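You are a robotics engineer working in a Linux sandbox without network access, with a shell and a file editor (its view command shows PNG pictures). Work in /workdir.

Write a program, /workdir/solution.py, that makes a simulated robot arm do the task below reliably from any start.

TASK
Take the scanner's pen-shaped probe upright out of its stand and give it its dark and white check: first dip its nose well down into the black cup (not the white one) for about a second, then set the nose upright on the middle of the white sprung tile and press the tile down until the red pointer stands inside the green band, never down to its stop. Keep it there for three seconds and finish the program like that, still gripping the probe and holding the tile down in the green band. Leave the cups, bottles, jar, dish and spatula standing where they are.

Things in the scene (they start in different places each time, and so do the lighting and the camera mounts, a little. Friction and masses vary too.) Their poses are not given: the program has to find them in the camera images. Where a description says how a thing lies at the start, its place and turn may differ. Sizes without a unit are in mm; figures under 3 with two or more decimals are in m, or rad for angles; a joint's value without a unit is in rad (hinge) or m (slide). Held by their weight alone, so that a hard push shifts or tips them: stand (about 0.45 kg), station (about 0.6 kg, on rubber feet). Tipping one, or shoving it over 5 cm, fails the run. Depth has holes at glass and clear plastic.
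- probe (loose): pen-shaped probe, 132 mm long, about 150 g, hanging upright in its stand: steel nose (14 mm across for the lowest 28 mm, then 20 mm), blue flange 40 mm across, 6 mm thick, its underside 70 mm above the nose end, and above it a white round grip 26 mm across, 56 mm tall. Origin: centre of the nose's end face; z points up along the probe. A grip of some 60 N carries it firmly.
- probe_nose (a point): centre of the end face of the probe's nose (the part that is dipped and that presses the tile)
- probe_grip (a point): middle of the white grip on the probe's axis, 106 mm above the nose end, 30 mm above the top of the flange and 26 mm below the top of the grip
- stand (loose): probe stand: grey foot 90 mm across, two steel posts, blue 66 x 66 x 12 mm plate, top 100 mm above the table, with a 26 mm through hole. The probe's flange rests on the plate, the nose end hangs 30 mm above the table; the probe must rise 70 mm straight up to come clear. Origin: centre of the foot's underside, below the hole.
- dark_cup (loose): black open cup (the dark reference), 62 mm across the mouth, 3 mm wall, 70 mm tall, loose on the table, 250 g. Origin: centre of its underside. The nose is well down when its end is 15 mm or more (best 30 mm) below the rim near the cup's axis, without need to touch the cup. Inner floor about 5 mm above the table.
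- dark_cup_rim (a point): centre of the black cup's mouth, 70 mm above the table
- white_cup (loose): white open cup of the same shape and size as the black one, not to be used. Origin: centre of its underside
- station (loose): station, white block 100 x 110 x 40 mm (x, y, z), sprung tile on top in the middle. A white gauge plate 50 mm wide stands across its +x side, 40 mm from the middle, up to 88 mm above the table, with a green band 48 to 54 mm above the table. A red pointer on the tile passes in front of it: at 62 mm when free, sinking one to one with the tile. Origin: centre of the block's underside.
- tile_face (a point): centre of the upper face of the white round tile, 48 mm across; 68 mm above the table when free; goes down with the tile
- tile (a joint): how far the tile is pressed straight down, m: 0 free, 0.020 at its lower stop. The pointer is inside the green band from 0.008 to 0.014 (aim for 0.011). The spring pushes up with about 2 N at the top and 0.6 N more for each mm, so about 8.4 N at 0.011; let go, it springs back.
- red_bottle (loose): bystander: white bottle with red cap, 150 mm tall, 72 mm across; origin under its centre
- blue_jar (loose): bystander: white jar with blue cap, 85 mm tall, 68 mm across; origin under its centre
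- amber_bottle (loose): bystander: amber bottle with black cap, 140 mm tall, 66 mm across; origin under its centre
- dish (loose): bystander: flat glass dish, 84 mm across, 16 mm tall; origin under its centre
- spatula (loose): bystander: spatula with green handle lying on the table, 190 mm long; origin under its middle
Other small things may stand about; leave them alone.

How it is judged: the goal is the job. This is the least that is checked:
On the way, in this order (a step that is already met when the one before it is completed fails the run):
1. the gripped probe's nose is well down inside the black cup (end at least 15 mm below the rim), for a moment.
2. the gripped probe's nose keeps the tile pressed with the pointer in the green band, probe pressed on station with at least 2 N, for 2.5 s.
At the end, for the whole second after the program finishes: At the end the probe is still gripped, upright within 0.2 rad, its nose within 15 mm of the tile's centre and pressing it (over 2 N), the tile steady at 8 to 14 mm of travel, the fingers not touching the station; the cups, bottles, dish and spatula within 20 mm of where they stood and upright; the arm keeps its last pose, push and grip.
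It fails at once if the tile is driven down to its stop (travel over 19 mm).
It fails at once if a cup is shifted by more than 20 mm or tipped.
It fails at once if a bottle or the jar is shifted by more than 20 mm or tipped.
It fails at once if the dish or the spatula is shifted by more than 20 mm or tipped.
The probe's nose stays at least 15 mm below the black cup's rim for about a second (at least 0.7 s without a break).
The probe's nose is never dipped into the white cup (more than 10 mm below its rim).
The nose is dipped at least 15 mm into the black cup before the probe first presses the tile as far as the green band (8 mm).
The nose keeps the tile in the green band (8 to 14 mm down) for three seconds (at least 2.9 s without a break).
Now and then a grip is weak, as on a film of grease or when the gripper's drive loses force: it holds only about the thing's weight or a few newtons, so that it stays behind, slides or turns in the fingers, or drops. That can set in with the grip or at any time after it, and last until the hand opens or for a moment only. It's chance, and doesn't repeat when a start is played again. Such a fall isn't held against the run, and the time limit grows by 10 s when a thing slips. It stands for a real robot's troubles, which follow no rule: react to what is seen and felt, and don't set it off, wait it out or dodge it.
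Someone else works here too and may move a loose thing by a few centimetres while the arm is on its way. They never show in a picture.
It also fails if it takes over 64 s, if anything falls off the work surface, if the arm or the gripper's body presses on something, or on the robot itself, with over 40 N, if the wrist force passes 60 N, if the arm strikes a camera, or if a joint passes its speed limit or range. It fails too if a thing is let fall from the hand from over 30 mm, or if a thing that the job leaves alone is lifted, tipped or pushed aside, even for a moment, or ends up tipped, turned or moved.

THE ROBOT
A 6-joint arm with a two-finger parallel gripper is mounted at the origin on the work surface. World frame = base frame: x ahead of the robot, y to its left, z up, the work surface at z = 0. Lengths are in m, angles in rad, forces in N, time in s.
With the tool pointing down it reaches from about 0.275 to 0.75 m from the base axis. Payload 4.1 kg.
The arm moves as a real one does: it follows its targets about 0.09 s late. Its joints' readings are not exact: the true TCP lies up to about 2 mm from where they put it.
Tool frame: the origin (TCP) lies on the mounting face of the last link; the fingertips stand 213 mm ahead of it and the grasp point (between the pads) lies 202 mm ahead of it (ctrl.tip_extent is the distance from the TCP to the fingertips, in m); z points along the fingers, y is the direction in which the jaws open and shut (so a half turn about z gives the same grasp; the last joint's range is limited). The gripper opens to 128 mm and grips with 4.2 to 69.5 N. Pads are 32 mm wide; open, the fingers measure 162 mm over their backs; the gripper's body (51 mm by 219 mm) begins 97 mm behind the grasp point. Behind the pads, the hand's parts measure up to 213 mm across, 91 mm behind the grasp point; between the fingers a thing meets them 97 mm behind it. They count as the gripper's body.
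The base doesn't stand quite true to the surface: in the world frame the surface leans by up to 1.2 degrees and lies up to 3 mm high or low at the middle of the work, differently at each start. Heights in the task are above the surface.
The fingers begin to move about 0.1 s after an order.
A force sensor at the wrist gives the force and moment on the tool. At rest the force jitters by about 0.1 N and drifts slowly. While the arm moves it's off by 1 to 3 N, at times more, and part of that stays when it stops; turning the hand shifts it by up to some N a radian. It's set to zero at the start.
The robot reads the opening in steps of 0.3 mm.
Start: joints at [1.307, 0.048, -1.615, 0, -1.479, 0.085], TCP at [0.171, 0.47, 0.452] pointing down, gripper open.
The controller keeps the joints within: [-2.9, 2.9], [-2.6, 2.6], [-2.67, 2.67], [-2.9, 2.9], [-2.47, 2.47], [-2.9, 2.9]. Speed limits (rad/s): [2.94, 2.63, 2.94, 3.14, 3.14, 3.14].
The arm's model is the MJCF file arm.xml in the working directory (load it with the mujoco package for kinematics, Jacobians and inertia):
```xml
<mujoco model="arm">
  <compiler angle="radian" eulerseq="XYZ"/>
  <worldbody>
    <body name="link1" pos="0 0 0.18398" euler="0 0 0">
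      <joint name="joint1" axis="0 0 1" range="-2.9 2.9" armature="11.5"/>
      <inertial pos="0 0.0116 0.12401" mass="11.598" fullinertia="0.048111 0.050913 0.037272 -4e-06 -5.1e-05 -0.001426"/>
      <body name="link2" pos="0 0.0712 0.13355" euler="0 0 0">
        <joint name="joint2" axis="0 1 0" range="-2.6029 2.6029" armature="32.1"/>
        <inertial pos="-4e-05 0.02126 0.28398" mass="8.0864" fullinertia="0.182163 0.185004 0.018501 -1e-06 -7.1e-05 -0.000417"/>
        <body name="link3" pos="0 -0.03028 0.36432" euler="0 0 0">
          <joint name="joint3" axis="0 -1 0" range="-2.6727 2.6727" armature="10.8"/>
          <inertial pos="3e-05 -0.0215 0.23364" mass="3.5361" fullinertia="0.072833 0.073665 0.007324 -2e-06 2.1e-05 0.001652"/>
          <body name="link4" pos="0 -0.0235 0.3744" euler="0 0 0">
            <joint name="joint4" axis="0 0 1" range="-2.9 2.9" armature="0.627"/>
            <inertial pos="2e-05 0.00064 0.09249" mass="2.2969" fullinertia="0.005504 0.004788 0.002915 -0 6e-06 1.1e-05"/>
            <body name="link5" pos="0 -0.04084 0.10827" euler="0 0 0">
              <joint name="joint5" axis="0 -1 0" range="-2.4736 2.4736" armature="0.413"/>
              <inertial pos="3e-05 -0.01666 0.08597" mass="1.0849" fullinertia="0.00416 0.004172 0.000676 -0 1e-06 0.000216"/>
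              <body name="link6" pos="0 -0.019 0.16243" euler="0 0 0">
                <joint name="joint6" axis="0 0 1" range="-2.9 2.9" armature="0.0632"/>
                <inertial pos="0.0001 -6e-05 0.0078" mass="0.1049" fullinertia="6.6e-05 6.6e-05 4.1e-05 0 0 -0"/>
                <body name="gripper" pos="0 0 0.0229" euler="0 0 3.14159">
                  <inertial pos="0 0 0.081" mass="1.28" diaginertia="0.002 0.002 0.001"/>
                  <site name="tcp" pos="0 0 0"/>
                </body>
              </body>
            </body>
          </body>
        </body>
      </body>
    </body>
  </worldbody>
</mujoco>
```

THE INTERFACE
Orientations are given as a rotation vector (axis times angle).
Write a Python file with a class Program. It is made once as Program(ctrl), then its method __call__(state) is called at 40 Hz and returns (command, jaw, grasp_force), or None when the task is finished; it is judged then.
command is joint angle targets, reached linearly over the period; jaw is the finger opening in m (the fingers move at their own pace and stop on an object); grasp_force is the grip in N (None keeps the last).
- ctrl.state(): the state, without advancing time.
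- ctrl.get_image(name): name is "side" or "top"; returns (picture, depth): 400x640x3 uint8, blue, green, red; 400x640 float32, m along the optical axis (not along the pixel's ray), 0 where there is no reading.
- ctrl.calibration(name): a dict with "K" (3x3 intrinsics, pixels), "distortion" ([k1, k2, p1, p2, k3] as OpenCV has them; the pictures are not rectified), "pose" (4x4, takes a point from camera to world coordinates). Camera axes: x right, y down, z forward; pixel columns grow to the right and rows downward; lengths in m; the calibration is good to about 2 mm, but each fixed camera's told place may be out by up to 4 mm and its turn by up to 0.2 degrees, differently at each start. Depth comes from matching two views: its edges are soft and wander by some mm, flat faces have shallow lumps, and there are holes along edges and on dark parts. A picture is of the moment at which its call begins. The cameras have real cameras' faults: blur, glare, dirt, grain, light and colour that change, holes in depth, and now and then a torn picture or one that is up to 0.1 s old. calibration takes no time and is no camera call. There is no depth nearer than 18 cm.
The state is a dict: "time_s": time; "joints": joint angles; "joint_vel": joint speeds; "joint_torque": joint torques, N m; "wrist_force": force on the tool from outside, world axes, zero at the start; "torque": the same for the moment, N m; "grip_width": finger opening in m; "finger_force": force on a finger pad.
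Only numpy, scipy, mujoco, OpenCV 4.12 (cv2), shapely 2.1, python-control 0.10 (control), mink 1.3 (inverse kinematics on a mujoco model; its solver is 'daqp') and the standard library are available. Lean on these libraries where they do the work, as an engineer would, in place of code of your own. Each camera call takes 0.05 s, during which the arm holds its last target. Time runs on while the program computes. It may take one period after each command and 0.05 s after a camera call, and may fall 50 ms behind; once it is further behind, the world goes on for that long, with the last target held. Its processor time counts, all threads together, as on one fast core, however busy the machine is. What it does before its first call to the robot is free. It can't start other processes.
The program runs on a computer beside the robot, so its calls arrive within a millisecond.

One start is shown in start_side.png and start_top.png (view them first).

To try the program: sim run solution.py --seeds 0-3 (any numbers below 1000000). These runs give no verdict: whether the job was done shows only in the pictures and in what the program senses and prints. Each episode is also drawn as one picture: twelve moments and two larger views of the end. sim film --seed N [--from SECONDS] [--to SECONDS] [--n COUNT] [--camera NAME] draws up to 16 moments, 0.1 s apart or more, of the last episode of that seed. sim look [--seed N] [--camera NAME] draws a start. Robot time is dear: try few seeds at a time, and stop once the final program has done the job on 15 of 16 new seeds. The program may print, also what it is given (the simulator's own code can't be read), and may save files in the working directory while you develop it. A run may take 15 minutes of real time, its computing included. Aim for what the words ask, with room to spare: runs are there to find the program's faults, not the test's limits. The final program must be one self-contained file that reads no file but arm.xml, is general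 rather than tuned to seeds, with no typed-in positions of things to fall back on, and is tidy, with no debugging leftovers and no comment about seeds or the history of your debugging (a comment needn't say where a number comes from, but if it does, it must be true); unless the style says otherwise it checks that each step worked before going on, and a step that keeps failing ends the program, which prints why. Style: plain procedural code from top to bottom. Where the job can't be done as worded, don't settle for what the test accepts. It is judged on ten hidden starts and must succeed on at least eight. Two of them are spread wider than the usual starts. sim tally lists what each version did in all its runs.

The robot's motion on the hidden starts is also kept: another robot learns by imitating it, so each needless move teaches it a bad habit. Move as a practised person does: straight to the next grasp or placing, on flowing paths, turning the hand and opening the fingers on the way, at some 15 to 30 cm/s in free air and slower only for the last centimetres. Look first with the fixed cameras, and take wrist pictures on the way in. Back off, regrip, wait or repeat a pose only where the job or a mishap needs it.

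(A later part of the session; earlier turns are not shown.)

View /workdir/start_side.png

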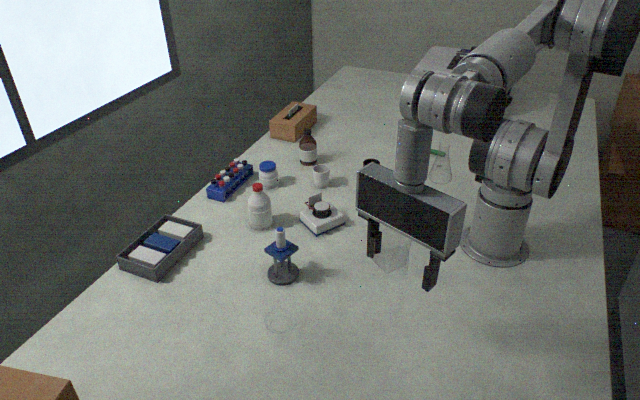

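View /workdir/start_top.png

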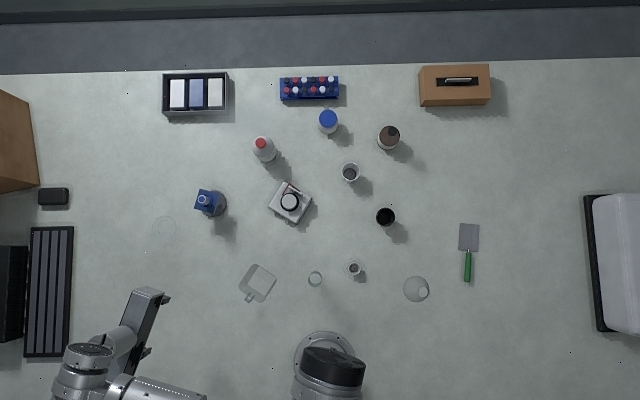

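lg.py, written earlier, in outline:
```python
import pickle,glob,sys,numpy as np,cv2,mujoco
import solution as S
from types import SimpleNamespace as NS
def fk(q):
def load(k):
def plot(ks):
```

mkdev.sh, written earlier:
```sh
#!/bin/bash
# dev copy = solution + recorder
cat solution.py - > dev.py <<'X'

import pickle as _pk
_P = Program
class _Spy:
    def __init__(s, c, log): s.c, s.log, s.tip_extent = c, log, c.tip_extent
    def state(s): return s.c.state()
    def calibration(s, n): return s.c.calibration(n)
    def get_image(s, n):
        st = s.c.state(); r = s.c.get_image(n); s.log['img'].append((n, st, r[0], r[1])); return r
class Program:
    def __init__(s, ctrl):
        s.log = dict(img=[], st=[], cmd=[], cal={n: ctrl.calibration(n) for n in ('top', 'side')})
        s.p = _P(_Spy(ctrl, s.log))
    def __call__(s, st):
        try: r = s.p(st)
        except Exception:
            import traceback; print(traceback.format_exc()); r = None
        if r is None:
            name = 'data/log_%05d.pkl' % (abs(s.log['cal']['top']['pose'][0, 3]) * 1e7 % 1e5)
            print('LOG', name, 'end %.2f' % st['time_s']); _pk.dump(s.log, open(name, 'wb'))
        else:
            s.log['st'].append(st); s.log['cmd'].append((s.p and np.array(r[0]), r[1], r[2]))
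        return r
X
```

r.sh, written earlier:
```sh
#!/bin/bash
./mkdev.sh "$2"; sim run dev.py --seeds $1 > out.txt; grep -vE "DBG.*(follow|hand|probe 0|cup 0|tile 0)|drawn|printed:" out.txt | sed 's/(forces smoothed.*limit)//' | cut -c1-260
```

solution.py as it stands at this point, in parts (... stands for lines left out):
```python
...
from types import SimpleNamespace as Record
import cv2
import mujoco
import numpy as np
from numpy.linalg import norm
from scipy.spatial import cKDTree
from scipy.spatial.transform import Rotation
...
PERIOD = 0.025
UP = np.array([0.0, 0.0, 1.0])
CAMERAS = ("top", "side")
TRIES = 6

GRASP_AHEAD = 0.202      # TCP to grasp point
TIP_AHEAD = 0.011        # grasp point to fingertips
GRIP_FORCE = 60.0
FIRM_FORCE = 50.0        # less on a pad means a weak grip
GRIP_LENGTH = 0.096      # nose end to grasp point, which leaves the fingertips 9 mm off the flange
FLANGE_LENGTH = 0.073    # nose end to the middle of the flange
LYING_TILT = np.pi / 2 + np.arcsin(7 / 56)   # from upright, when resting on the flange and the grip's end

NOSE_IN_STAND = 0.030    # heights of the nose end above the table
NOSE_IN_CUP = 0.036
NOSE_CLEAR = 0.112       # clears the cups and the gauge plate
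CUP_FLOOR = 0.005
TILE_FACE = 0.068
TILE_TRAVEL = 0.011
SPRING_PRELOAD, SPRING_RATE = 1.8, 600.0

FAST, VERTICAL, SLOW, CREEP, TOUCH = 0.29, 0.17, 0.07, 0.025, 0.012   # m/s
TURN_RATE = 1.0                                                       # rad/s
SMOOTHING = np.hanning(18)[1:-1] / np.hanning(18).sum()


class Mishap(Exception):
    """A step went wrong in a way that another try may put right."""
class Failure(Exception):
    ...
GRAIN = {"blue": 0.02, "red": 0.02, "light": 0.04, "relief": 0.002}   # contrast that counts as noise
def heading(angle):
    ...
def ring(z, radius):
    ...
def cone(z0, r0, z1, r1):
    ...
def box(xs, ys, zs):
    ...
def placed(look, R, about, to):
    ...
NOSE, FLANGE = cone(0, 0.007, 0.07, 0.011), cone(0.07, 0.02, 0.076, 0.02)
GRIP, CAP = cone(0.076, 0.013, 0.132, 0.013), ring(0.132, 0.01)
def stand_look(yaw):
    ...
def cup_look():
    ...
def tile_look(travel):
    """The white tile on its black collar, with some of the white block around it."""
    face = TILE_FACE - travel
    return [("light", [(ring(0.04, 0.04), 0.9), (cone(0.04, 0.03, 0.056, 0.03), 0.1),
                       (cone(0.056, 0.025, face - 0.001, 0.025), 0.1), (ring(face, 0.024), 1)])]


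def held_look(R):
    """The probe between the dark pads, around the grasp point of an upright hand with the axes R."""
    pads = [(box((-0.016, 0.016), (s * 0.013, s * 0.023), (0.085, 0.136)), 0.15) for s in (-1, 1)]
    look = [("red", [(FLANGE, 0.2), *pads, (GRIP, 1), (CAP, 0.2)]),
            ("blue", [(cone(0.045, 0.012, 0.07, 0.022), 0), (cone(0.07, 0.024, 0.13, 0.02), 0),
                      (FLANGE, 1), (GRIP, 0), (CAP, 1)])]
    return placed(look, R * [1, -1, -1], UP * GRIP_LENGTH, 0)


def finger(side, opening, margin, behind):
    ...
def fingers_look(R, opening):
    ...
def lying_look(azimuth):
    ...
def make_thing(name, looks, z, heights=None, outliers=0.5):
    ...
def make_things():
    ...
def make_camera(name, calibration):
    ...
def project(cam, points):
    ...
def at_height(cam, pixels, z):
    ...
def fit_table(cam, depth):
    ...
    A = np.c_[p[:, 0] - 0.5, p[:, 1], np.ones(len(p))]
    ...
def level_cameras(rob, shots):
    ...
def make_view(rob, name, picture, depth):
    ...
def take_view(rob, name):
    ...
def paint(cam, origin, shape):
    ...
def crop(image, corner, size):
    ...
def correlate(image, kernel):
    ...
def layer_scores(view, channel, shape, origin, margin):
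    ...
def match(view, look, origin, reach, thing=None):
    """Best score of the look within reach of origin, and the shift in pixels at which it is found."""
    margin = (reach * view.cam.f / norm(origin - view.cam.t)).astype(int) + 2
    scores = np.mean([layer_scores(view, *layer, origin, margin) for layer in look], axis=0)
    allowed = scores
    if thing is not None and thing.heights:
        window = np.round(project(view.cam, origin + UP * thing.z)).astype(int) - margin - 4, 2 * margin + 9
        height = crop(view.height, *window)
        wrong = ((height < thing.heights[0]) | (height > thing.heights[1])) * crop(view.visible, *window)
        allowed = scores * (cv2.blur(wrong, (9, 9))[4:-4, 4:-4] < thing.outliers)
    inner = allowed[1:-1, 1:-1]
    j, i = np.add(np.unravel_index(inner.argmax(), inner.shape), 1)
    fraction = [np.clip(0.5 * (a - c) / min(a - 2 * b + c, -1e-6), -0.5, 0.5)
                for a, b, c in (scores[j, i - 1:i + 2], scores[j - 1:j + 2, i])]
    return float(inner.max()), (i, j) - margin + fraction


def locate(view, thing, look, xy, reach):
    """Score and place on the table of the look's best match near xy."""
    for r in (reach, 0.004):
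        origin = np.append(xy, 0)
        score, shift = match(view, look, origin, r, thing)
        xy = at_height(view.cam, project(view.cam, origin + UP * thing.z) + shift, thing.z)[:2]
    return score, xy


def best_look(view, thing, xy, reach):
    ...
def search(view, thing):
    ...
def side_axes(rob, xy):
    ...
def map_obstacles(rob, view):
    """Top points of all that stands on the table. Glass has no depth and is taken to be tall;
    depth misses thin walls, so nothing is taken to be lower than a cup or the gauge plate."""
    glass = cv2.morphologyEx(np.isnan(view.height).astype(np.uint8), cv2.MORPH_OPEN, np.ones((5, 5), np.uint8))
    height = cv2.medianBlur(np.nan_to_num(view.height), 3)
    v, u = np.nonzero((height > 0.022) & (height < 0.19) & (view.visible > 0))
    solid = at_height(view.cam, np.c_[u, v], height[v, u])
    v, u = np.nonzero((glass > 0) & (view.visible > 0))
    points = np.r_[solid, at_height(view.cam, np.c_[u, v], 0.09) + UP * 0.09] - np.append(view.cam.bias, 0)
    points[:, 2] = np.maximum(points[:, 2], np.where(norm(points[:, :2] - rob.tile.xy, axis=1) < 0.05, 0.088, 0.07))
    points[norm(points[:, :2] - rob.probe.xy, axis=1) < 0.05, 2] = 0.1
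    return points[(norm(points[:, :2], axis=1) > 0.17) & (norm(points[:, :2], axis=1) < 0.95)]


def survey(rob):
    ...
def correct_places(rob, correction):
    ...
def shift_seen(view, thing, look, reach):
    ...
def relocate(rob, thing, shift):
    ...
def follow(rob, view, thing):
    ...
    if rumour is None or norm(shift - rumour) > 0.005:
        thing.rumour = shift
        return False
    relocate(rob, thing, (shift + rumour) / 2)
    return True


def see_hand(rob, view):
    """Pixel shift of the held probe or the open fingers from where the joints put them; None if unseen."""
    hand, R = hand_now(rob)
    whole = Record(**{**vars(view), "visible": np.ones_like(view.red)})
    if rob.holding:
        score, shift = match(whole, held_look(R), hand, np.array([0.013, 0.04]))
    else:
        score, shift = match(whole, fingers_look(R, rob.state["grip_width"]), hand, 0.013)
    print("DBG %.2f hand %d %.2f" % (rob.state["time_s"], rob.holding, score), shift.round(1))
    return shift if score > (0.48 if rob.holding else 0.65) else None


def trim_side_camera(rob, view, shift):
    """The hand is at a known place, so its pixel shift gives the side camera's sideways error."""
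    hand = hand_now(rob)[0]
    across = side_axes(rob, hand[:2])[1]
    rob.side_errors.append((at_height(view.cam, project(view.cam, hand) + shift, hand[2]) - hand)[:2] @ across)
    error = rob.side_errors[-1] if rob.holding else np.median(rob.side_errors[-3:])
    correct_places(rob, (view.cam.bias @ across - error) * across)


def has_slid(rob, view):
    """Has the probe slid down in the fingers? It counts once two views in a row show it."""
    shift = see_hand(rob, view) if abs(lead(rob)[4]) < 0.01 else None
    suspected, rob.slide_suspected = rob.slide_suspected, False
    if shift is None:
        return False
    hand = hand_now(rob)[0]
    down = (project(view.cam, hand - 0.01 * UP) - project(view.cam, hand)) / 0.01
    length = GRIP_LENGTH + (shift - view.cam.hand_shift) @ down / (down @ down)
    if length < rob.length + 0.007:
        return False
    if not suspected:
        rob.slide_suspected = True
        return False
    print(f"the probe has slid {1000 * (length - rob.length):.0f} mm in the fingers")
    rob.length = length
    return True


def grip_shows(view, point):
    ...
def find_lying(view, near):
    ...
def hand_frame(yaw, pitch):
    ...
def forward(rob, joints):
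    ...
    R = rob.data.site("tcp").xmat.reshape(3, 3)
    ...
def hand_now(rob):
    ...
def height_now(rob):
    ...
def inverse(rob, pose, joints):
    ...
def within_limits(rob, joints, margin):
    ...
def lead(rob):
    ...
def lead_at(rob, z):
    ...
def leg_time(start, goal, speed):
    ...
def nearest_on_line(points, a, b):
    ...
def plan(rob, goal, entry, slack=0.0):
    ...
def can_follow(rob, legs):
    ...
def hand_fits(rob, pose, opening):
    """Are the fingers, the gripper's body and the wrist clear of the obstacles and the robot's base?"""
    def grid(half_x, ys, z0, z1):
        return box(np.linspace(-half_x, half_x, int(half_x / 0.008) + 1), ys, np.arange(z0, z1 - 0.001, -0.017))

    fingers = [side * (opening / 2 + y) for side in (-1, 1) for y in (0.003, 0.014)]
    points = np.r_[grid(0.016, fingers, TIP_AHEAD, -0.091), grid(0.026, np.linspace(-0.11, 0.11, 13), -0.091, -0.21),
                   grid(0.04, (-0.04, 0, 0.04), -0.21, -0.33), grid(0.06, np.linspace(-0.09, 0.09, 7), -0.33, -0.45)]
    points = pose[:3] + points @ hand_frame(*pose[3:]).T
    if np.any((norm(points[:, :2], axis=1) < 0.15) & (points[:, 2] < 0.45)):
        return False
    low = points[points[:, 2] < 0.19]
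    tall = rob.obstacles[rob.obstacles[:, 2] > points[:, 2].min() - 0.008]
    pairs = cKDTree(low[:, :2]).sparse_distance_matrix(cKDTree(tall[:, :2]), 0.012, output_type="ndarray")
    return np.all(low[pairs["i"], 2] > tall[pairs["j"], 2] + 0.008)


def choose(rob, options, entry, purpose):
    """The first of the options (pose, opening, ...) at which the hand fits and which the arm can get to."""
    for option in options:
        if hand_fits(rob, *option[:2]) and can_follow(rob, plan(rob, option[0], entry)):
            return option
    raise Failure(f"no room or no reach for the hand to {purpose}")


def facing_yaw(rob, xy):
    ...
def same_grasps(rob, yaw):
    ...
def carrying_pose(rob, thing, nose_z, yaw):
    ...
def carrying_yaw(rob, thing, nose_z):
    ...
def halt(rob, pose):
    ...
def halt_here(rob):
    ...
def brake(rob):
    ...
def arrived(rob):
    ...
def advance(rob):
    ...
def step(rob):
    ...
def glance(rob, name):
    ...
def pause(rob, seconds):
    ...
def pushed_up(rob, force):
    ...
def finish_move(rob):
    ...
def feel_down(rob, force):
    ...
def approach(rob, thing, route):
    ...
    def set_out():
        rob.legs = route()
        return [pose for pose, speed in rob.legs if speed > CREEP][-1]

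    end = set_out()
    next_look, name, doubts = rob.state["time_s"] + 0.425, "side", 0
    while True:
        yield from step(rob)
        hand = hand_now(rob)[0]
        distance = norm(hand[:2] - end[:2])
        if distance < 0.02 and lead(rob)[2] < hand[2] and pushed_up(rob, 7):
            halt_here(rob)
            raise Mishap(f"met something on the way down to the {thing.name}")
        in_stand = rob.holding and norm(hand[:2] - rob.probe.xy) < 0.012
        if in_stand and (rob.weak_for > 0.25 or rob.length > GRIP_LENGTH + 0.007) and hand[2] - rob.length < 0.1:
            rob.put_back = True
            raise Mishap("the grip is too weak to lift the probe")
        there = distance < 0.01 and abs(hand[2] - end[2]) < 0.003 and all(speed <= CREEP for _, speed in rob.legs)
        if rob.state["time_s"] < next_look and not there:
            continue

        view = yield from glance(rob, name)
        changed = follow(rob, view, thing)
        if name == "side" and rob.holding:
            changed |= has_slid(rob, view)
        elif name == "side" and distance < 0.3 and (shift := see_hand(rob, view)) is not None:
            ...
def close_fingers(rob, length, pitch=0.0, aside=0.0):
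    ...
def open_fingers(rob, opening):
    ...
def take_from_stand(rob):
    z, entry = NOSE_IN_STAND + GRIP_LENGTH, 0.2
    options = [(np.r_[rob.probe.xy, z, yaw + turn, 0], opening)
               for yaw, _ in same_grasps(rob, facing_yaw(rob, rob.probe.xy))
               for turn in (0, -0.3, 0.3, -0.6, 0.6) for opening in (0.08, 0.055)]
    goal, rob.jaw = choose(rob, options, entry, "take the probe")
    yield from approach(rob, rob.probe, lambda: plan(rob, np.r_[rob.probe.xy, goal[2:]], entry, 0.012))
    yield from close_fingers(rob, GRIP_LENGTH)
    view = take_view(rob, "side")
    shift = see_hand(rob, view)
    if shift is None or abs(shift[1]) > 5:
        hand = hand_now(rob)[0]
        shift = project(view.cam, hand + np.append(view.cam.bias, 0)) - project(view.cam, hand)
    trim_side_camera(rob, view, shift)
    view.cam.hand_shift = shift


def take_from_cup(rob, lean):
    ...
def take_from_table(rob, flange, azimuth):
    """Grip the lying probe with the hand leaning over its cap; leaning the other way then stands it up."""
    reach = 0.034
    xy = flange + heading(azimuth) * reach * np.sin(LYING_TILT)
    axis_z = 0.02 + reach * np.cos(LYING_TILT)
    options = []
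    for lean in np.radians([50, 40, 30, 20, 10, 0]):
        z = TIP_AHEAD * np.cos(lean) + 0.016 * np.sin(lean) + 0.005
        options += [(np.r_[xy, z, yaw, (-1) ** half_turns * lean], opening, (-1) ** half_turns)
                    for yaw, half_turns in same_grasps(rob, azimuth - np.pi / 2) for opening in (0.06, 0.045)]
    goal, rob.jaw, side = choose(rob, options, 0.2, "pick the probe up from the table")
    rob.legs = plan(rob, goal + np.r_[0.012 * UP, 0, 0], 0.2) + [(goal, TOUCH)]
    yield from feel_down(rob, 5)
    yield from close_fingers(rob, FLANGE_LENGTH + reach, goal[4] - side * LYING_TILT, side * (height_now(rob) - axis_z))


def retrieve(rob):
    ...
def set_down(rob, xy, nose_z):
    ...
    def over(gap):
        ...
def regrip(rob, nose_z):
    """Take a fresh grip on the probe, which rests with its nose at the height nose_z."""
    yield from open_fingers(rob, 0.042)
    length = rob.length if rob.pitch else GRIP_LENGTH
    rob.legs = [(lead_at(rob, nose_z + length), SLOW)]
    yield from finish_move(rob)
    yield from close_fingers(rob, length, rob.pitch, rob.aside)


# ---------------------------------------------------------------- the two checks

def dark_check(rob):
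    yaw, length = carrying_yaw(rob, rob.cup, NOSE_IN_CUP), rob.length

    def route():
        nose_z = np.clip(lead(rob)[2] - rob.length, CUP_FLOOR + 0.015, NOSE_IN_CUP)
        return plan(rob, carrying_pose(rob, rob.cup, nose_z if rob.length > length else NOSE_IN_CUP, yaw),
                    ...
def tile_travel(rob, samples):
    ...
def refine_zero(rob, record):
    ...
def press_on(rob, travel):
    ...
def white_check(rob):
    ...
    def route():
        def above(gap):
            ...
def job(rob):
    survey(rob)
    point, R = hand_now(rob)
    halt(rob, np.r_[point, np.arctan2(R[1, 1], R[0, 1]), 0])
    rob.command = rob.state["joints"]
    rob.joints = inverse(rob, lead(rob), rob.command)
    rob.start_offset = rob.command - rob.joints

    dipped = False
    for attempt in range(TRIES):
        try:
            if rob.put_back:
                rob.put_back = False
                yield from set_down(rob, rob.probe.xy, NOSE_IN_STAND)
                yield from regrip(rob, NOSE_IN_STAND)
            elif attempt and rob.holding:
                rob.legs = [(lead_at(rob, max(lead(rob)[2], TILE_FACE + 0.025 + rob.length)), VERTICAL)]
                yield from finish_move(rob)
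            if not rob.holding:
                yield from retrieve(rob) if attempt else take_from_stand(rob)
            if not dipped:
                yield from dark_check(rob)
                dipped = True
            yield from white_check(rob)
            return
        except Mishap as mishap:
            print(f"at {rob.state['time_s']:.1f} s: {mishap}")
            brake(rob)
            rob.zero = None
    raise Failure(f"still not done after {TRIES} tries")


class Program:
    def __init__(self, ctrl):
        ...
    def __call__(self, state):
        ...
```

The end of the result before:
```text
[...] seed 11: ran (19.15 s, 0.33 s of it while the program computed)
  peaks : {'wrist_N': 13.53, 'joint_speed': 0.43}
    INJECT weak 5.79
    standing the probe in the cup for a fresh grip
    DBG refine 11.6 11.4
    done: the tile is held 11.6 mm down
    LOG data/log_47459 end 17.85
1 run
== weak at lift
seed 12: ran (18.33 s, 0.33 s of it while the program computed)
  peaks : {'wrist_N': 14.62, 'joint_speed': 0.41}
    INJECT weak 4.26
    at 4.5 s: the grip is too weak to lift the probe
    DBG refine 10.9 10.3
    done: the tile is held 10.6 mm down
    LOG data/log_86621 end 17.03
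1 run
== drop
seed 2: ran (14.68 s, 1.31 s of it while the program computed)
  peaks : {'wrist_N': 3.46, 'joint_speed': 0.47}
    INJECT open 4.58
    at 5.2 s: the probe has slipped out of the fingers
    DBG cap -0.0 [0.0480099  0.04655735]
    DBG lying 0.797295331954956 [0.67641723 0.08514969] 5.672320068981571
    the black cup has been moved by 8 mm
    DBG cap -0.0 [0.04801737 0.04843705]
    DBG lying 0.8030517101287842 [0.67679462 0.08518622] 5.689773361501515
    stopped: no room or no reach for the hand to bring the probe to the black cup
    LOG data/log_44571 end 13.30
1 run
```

```bash
cd /workdir; python - <<'E'
s=open('mkdev.sh').read()
s=s.replace("        try: r = s.p(st)\n","        try: r = None if abs(st['wrist_force']).max() > 35 else s.p(st)\n")
open('mkdev.sh','w').write(s)
E
sim film --seed 6 --from 4.5 --to 6.4 --n 12; cat > rp.py <<'E'
# replay the logged pictures through the tracker
from lg import *
from solution import *
import solution
def mk(L):
    I={n:[i for i in L['img'] if i[0]==n] for n in CAMERAS}
    ctrl=Record(get_image=lambda n:I[n][0][2:],calibration=lambda n:L['cal'][n])
    m=mujoco.MjModel.from_xml_path('arm.xml');p,c,t=th=make_things()
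    rob=Record(ctrl=ctrl,model=m,data=mujoco.MjData(m),state=L['st'][0],things=th,probe=p,cup=c,tile=t,holding=False,length=.096)
    survey(rob);return rob
if __name__=='__main__':
    L=load(sys.argv[1]);rob=mk(L);th=getattr(rob,sys.argv[2])
    for n,s,a,b in L['img']:
        if s['time_s']>float(sys.argv[3]):break
        rob.state=s;rob.holding=s['finger_force']>1;print('%.2f'%s['time_s'],end=' ');shift_seen(make_view(rob,n,a,b),th,th.looks[th.turn],.06)
E
python rp.py 87395 probe 3.7;python rp.py 09326 cup 7;  python -c "
from lg import *
crops('87395',1,4,n=8)"
```

View /workdir/pics/z.png

```text
picture: /workdir/pics/part_0_6.png
DBG probe 0.91 [0.4833 0.013 ]
DBG black cup 0.89 [ 0.6409 -0.0832]
DBG tile 0.83 [ 0.6022 -0.1881]
0.00 DBG follow top probe 0.91 [0.1 0. ]
0.05 DBG follow side probe 0.90 [0. 0.]
0.51 DBG follow side probe 0.90 [0.  0.1]
1.03 DBG follow side probe 0.88 [ 3.  -0.3]
1.56 DBG follow side probe 0.75 [8.6 0.6]
1.66 DBG follow side probe 0.77 [8.5 0.7]
2.18 DBG follow side probe 0.91 [-0.1  0.6]
2.28 DBG follow side probe 0.91 [-0.   0.4]
2.53 DBG follow side probe 0.91 [-0.1  0.3]
2.78 DBG follow side probe 0.91 [-0.1  0.3]
3.03 DBG follow side probe 0.91 [-0.4  0.7]
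3.16 DBG follow side probe 0.92 [-0.5  0.8]
3.63 DBG follow side probe 0.37 [-32.1 -22.2]
DBG probe 0.88 [ 0.6526 -0.1314]
DBG black cup 0.89 [0.5235 0.0392]
DBG tile 0.83 [0.5268 0.336 ]
0.00 DBG follow top black cup 0.89 [ 0. -0.]
0.05 DBG follow side black cup 0.82 [0. 0.]
0.47 DBG follow side black cup 0.81 [-0.1  0.2]
0.99 DBG follow top black cup 0.90 [ 0.1 -0.1]
1.52 DBG follow side black cup 0.83 [ 0.2 -0.3]
2.04 DBG follow top black cup 0.89 [-0.2 -0.1]
2.57 DBG follow side black cup 0.82 [0.2 0.2]
3.09 DBG follow side black cup 0.83 [ 0.4 -0.1]
3.62 DBG follow side black cup 0.83 [ 0.4 -0.2]
3.89 DBG follow side black cup 0.83 [0.3 0.1]
4.42 DBG follow side black cup 0.83 [0.2 0.3]
4.79 DBG follow side black cup 0.83 [0.2 0.4]
5.32 DBG follow side black cup 0.83 [ 0.4 -0. ]
5.84 DBG follow side black cup 0.83 [0.2 0.4]
6.12 DBG follow side black cup 0.83 [0.2 0.4]
6.39 DBG follow side black cup 0.84 [0.1 0.6]
6.89 DBG follow top black cup 0.18 [ 59.4 -43.3]
```

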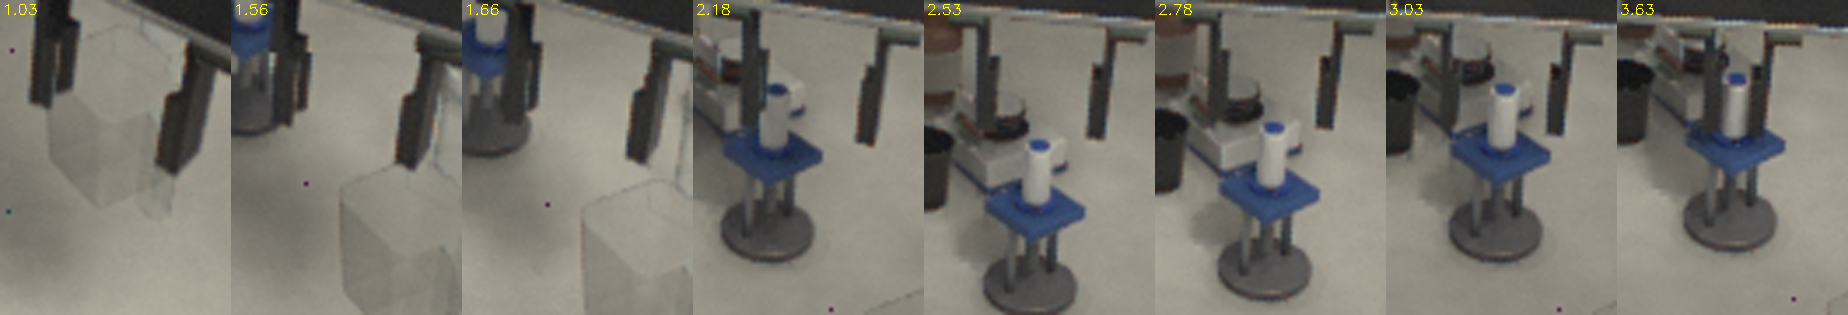

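View /workdir/pics/part_0_6.png

```bash
cd /workdir; ./r.sh 6 loose,0.3,0.35,4 >/dev/null; grep -A40 INJECT out.txt | cut -c1-150;  python -c "
from lg import *
crops('09326',4.4,7,n=8);plot(['09326','01036'])"
```

View /workdir/pics/z.png

View /workdir/pics/p.png

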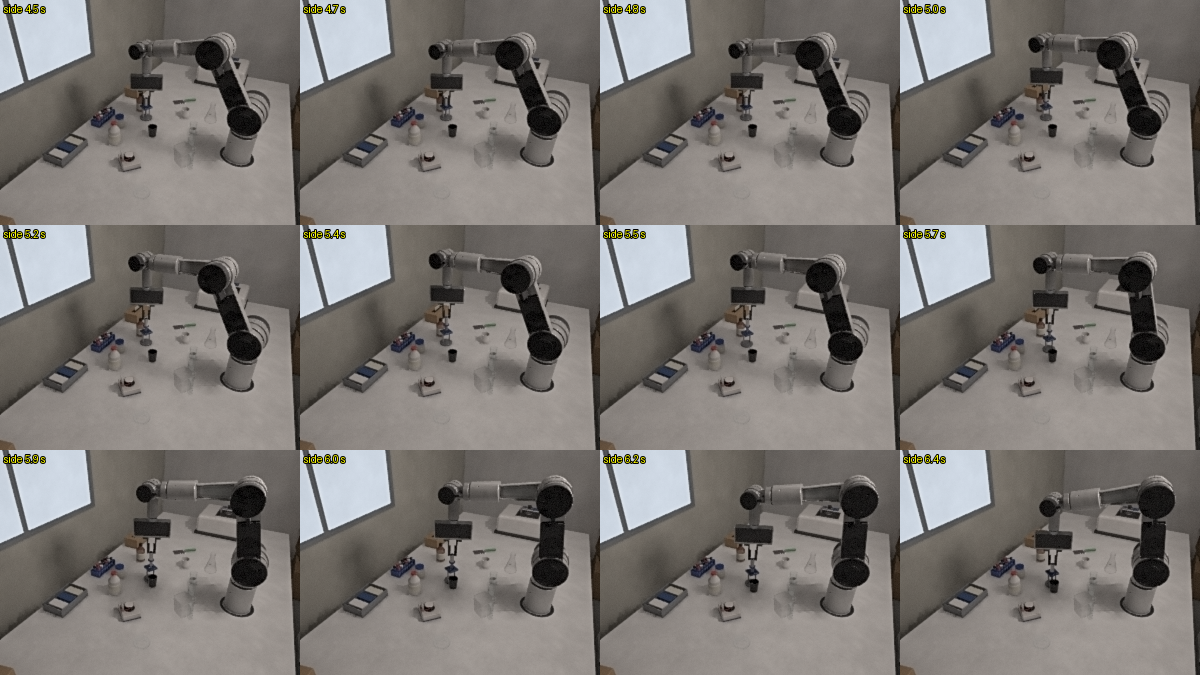

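```text
    INJECT loose 4.81
    DBG follow side black cup 0.83 [0.2 0.3]
    DBG 4.92 hand 1 0.67 [0.3 0.3]
    DBG follow side black cup 0.83 [ 0.4 -0.1]
    DBG 5.17 hand 1 0.50 [0.2 4.9]
    DBG follow side black cup 0.83 [0.2 0.3]
    DBG 5.28 hand 1 0.54 [0.1 4.9]
    the probe has slid 18 mm in the fingers
    DBG follow side black cup 0.83 [0.2 0.5]
    DBG 5.53 hand 1 0.53 [0.3 4.9]
    DBG follow side black cup 0.83 [0.3 0. ]
    DBG 6.05 hand 1 0.46 [0. 5.]
    DBG follow side black cup 0.84 [0.2 0.2]
    DBG 6.30 hand 1 0.54 [-0.6  5.2]
    DBG follow side black cup 0.84 [0.3 0.1]
    DBG 6.55 hand 1 0.50 [-1.2  5.1]
    DBG follow side black cup 0.85 [0.1 0.5]
    DBG 6.80 hand 1 0.57 [-0.8  5.2]
    DBG follow side black cup 0.85 [0.3 0.1]
    DBG 6.92 hand 1 0.62 [-0.4  5.1]
    DBG follow top tile 0.84 [0.1 0. ]
    DBG follow side tile 0.89 [ 0.  -0.2]
    DBG 7.30 hand 1 0.63 [-0.6  5.2]
    DBG follow side tile 0.90 [ 0.1 -0.2]
    DBG 7.42 hand 1 0.63 [-0.6  5.1]
    standing the probe in the cup for a fresh grip
    DBG follow side tile 0.89 [ 0.1 -0.3]
    DBG 10.40 hand 1 0.60 [-0.3 -0.1]
    DBG follow side tile 0.89 [ 0.1 -0.2]
    DBG 10.93 hand 1 0.68 [-0.2 -0.1]
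    DBG follow side tile 0.89 [-0.  -0.2]
    DBG 11.45 hand 1 0.79 [ 1.1 -2.1]
    DBG follow side tile 0.89 [-0.  -0.1]
    DBG 11.70 hand 1 0.78 [-0.5 -0.1]
    DBG follow side tile 0.90 [ 0.  -0.2]
    DBG 11.95 hand 1 0.78 [-0.6 -0. ]
    DBG follow side tile 0.87 [ 0.  -0.2]
    DBG 12.15 hand 1 0.78 [-0.5 -0. ]
    DBG refine 10.5 10.7
    DBG follow side tile 0.80 [-0.4 -0.1]
    DBG follow side tile 0.81 [-0.3 -0.2]
```

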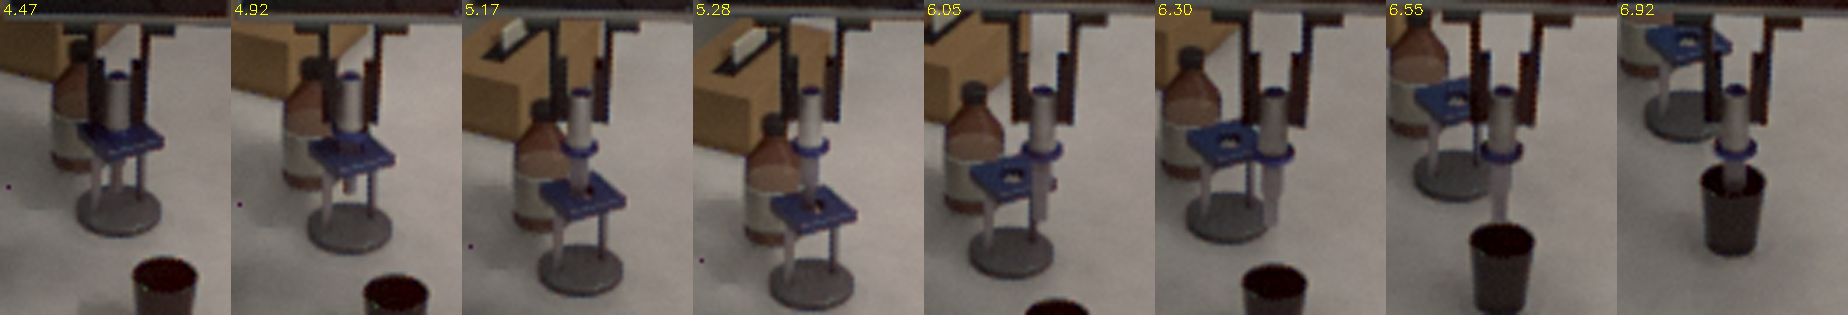

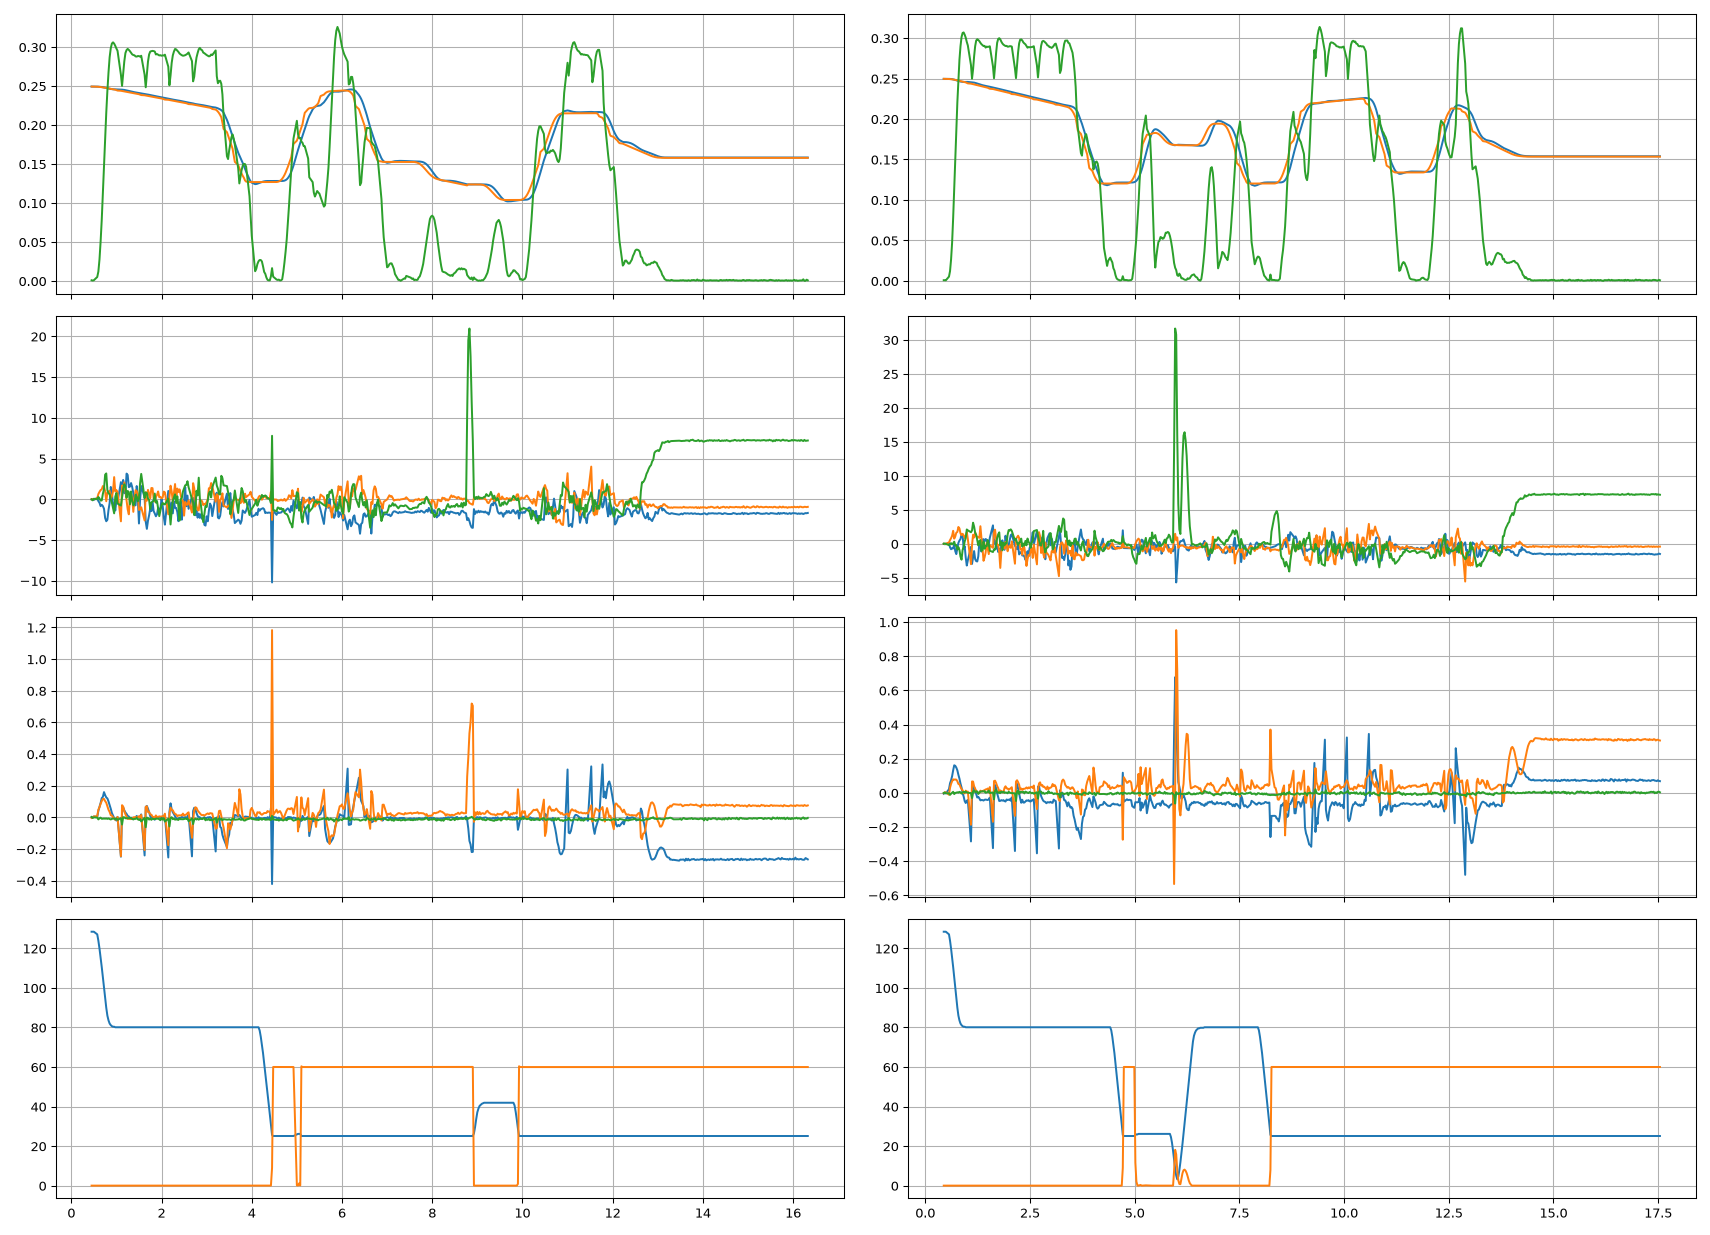

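```bash
cd /workdir; python - <<'E'
s=open('solution.py').read()
def R(a,b):
    global s
    assert s.count(a)==1,(a,s.count(a)); s=s.replace(a,b)
R('''def held_look(R):
    """The probe between the dark pads, around the grasp point of an upright hand with the axes R."""
    pads = [(box((-0.016, 0.016), (s * 0.013, s * 0.023), (0.085, 0.136)), 0.15) for s in (-1, 1)]
''','''def held_look(R, length):
    """The probe between the dark pads, around the grasp point of an upright hand with the axes R."""
    pads = [(box((-0.016, 0.016), (s * 0.013, s * 0.023), (length - TIP_AHEAD, length + 0.04)), 0.15) for s in (-1, 1)]
''')
R("UP * GRIP_LENGTH, 0)","UP * length, 0)")
R('''    fraction = [np.clip''','''    if not scores[j - 1:j + 2, i - 1:i + 2].all():   # the true peak may lie where too much is hidden
        return 0.0, np.zeros(2)
    fraction = [np.clip''')
R('''        score, shift = match(view, look, origin, r, thing)
''','''        score, shift = match(view, look, origin, r, thing)
        if not score:
            break
''')
a=s.index("def see_hand"); b=s.index("def trim_side_camera")
s=s[:a]+'''def unmasked(view):
    return Record(**{**vars(view), "visible": np.ones_like(view.visible)})


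def see_fingers(rob, view):
    """Pixel shift of the open fingers from where the joints put them; None if unseen."""
    hand, R = hand_now(rob)
    score, shift = match(unmasked(view), fingers_look(R, rob.state["grip_width"]), hand, 0.013)
    return shift if score > 0.65 else None


def see_probe(rob, view, slides):
    """Pixel shift of the held probe from where it belongs, tried as slid by each of slides; None if unseen."""
    hand, R = hand_now(rob)
    tries = [(*match(unmasked(view), held_look(R, GRIP_LENGTH + slide), hand, 0.012), slide) for slide in slides]
    score, shift, slide = max(tries, key=lambda t: t[0])
    print("DBG %.2f hand %.2f" % (rob.state["time_s"], score), shift.round(1), slide)
    return shift + project(view.cam, hand - UP * slide) - project(view.cam, hand) if score > 0.45 else None


'''+s[b:]
R("shift = see_hand(rob, view) if abs(lead(rob)[4]) < 0.01 else None","shift = None if rob.pitch else see_probe(rob, view, (0, 0.012, 0.024, 0.036))")
R("(shift := see_hand(rob, view))","(shift := see_fingers(rob, view))")
R('''    shift = see_hand(rob, view)
    if shift is None or abs(shift[1]) > 5:''','''    shift = see_probe(rob, view, (0,))
    if shift is None:''')
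R('''    points[norm(points[:, :2] - rob.probe.xy, axis=1) < 0.05, 2] = 0.1
''','''    points[norm(points[:, :2] - rob.probe.xy, axis=1) < 0.05, 2] = 0.1
    points[norm(points[:, :2] - rob.cup.xy, axis=1) < 0.04, 2] = 0.07
''')
# choose: options with opening None need no room check
R('''    """The first of the options (pose, opening, ...) at which the hand fits and which the arm can get to."""
    for option in options:
        if hand_fits(rob, *option[:2]) and''','''    """The first of the options (pose, opening, ...) at which the hand fits and which the arm can get to."""
    for option in options:
        if hand_fits(rob, *option[:2]) and''')
R('''    """Are the fingers, the gripper's body and the wrist clear of the obstacles and the robot's base?"""
''','''    """Are the fingers, the gripper's body and the wrist clear of the obstacles and the robot's base?"""
    if not pose[4] and opening <= NARROW:   # then the fingers stay within the outline of the thing below
        return True

''')
R('''FLANGE_LENGTH =''','''NARROW = 0.046           # opening that leaves 10 mm on each side of the grip
FLANGE_LENGTH =''')
R('''    options = [(np.r_[rob.probe.xy, z, yaw + turn, 0], opening)
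               for yaw, _ in same_grasps(rob, facing_yaw(rob, rob.probe.xy))
               for turn in (0, -0.3, 0.3, -0.6, 0.6) for opening in (0.08, 0.055)]
    goal, rob.jaw = choose(rob, options, entry, "take the probe")
    yield from approach(rob, rob.probe, lambda: plan(rob, np.r_[rob.probe.xy, goal[2:]], entry, 0.012))
''','''    options = [(np.r_[rob.probe.xy, z, yaw + turn, 0], opening)
               for yaw, _ in same_grasps(rob, facing_yaw(rob, rob.probe.xy))
               for turn in (0, -0.3, 0.3, -0.6, 0.6) for opening in (0.08, 0.06, NARROW)]
    goal, opening = choose(rob, options, entry, "take the probe")

    def route():
        rob.jaw = opening
        return plan(rob, np.r_[rob.probe.xy, goal[2:]], entry, 0.012)

    yield from approach(rob, rob.probe, route)
''')
R("for opening in (0.06, 0.045)]","for opening in (0.06, 0.048)]")
R('''        there = distance''','''        if not rob.holding and distance < 0.003 and hand[2] < end[2] + 0.03 and not doubts:
            rob.jaw = NARROW
        if 0 < rob.weak_for < 0.1:
            next_look, name = min(next_look, rob.state["time_s"] + 0.1), "side"
        there = distance''')
R('''            if rob.put_back:
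                rob.put_back = False
                yield from set_down(rob, rob.probe.xy, NOSE_IN_STAND)
                yield from regrip(rob, NOSE_IN_STAND)
''','''            if rob.put_back:
                yield from regrip_in_stand(rob)
''')
R('''# ---------------------------------------------------------------- the two checks
''','''def regrip_in_stand(rob):
    rob.put_back = False
    yield from finish_move(rob)
    for _ in range(2):
        has_slid(rob, take_view(rob, "side"))
    if height_now(rob) - rob.length > NOSE_IN_STAND + 0.012:
        yield from set_down(rob, rob.probe.xy, NOSE_IN_STAND)
    rob.trail[-1, :2] = rob.probe.xy
    yield from regrip(rob, NOSE_IN_STAND)


# ---------------------------------------------------------------- the two checks
''')
R("open_fingers(rob, 0.042)","open_fingers(rob, NARROW)")
R("0.025, 0.012   # m/s","0.025, 0.01   # m/s")
open('solution.py','w').write(s)
E
cat > t10.py <<'E'
from rp import *
import os,time
solution.print=lambda *a:None
for k in [x[4:] for x in sorted(os.listdir('data')) if x.startswith('log')]:
    L=load(k);rob=mk(L);out=[];H=[];got=False;T=[]
    for n,s,a,b in L['img']:
        rob.state=s;rob.holding=.022<s['grip_width']<.029;got|=rob.holding;t0=time.time();v=make_view(rob,n,a,b)
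        if rob.holding and n=='side' and hand_now(rob)[1][2,2]<-.99:
            solution.print=lambda *a:H.append(a[0][-2:]+':%.0f'%(a[1][1]*3.3+a[2]*1e3));see_probe(rob,v,(0,.012,.024,.036));solution.print=lambda *a:None
        for th in rob.things[1 if got else 0:]:
            P=[];solution.print=lambda *a:P.append(a[0]);d=shift_seen(v,th,th.looks[th.turn],.06);solution.print=lambda *a:None
            if d is not None and norm(d)>.006: out.append('%.1f %s%s %s(%.0f,%.0f)'%(s['time_s'],n[0],th.name[0],P[0][-3:],*d*1e3))
        T.append(time.time()-t0)
    print(k,'t%.0fms'%(np.median(T)*1e3),' '.join(H));print('     ',' | '.join(out[:9]))
E
python t10.py
```

```text
01036 t18ms 74:3 75:23 72:42 73:3 75:3 78:2 78:1 84:-3 86:1 84:0 85:0 85:1 84:1 85:1 85:1 85:1 84:1 84:0 83:-1 82:0 82:0
      
06546 t6ms 50:1 57:2 47:0 47:1 34:47
      
08236 t6ms 70:3 64:3 77:2 79:2 41:32 40:-2
      1.6 st .86(-13,22) | 2.1 st .88(-13,22) | 2.3 st .88(-13,22) | 2.6 st .88(-13,22) | 2.8 st .88(-13,22) | 3.0 st .88(-13,22) | 3.5 st .88(-13,22) | 3.9 st .88(-13,22) | 4.2 st .88(-13,22)
08415 t17ms 74:7 76:7 84:6 85:7 85:8 82:7 84:7 82:7 82:7 82:7 83:7 85:7 84:6 82:4 83:1 83:6 82:7 84:6 84:6
      7.7 st .91(-18,-11) | 7.8 st .92(-18,-11) | 8.0 st .91(-18,-11) | 8.3 st .90(-18,-11) | 9.6 st .67(-22,1) | 9.6 st .67(-22,1)
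09326 t18ms 71:1 67:1 68:20 72:20 71:19 68:19 69:19 67:19 73:20 77:20 78:20 76:20 60:-0 68:-0 79:-7 78:-0 78:0 78:0 78:-0 77:-1
      13.3 st .70(-4,7) | 13.4 st .69(-4,6)
26239 t8ms 65:1
      
29607 t18ms 67:1 62:0 71:1 62:2 75:-6 73:-1 68:-1 69:-1 69:1 68:-1 66:-1 72:-1 77:-1 72:-1 67:-1 69:-1 72:-1 68:-1 71:-0 73:-1 73:-1
      9.3 st .88(9,13) | 9.4 st .87(9,13) | 9.7 st .87(9,13) | 9.8 st .87(9,13) | 11.1 st .77(6,19) | 11.1 st .77(6,19)
30650 t18ms 71:1 78:4 81:3 79:2 82:3 85:3 80:3 81:3 81:3 82:3 81:3 80:3 83:3 84:2 81:2 80:2 80:4 81:4 79:4 83:5 81:5 81:5
      7.6 st .87(-17,-27) | 7.7 st .88(-18,-27) | 8.0 st .90(-17,-26) | 8.2 st .91(-17,-26) | 8.5 st .89(-17,-26) | 8.6 st .88(-17,-26) | 9.6 st .67(-19,-14) | 9.7 st .67(-19,-14)
44571 t8ms 74:3 74:2 78:1 80:1 80:1
      5.7 sb .79(5,-6) | 8.1 tb .82(5,-6) | 8.6 tb .82(5,-6)
47459 t17ms 71:5 66:5 63:4 64:3 69:2 68:2 52:2 69:0 68:2 71:2 75:3 73:3 71:0 64:1 72:1 66:3 68:3 64:3 66:2 64:3 61:1 62:0
      
58430 t16ms 63:-1 67:-1 57:-2 69:-1 63:-2 62:-2 60:-2 55:-2 62:-2 60:-1 61:-1 60:-2
      
61778 t6ms 76:3 84:2 83:1 44:54
      
78805 t5ms 57:-6 63:-6 66:-7 71:-7 71:-6 52:2
      
86621 t16ms 65:1 60:-0 55:-1 60:-2 67:-1 66:-1 70:0 71:-1 70:-1 69:0 67:1 67:-0 66:-0 67:-1 60:5 64:-0 68:-1 70:-1 59:-0 57:-1 57:-1
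      14.1 st .75(-2,6)
87395 t15ms 71:3 73:3 75:8 82:3 80:6 81:4 79:6 82:3 80:6 80:6 82:4 81:6 79:4 79:4 77:4 80:7 79:7
      1.7 st .66(52,61) | 2.2 st .73(14,6) | 4.1 st .71(10,8) | 4.3 st .70(13,7) | 4.6 st .68(11,8) | 9.0 st .68(52,60) | 9.0 st .67(52,60)
99667 t16ms 43:3 43:6 36:4 41:1 43:-3 53:2 53:2 60:2 57:2 54:2 53:9 30:3 40:3 34:3 43:2 49:2 53:2 54:2 54:3
      1.0 st .69(-1,-6) | 10.8 st .71(-4,12) | 10.9 st .71(-4,12)
```

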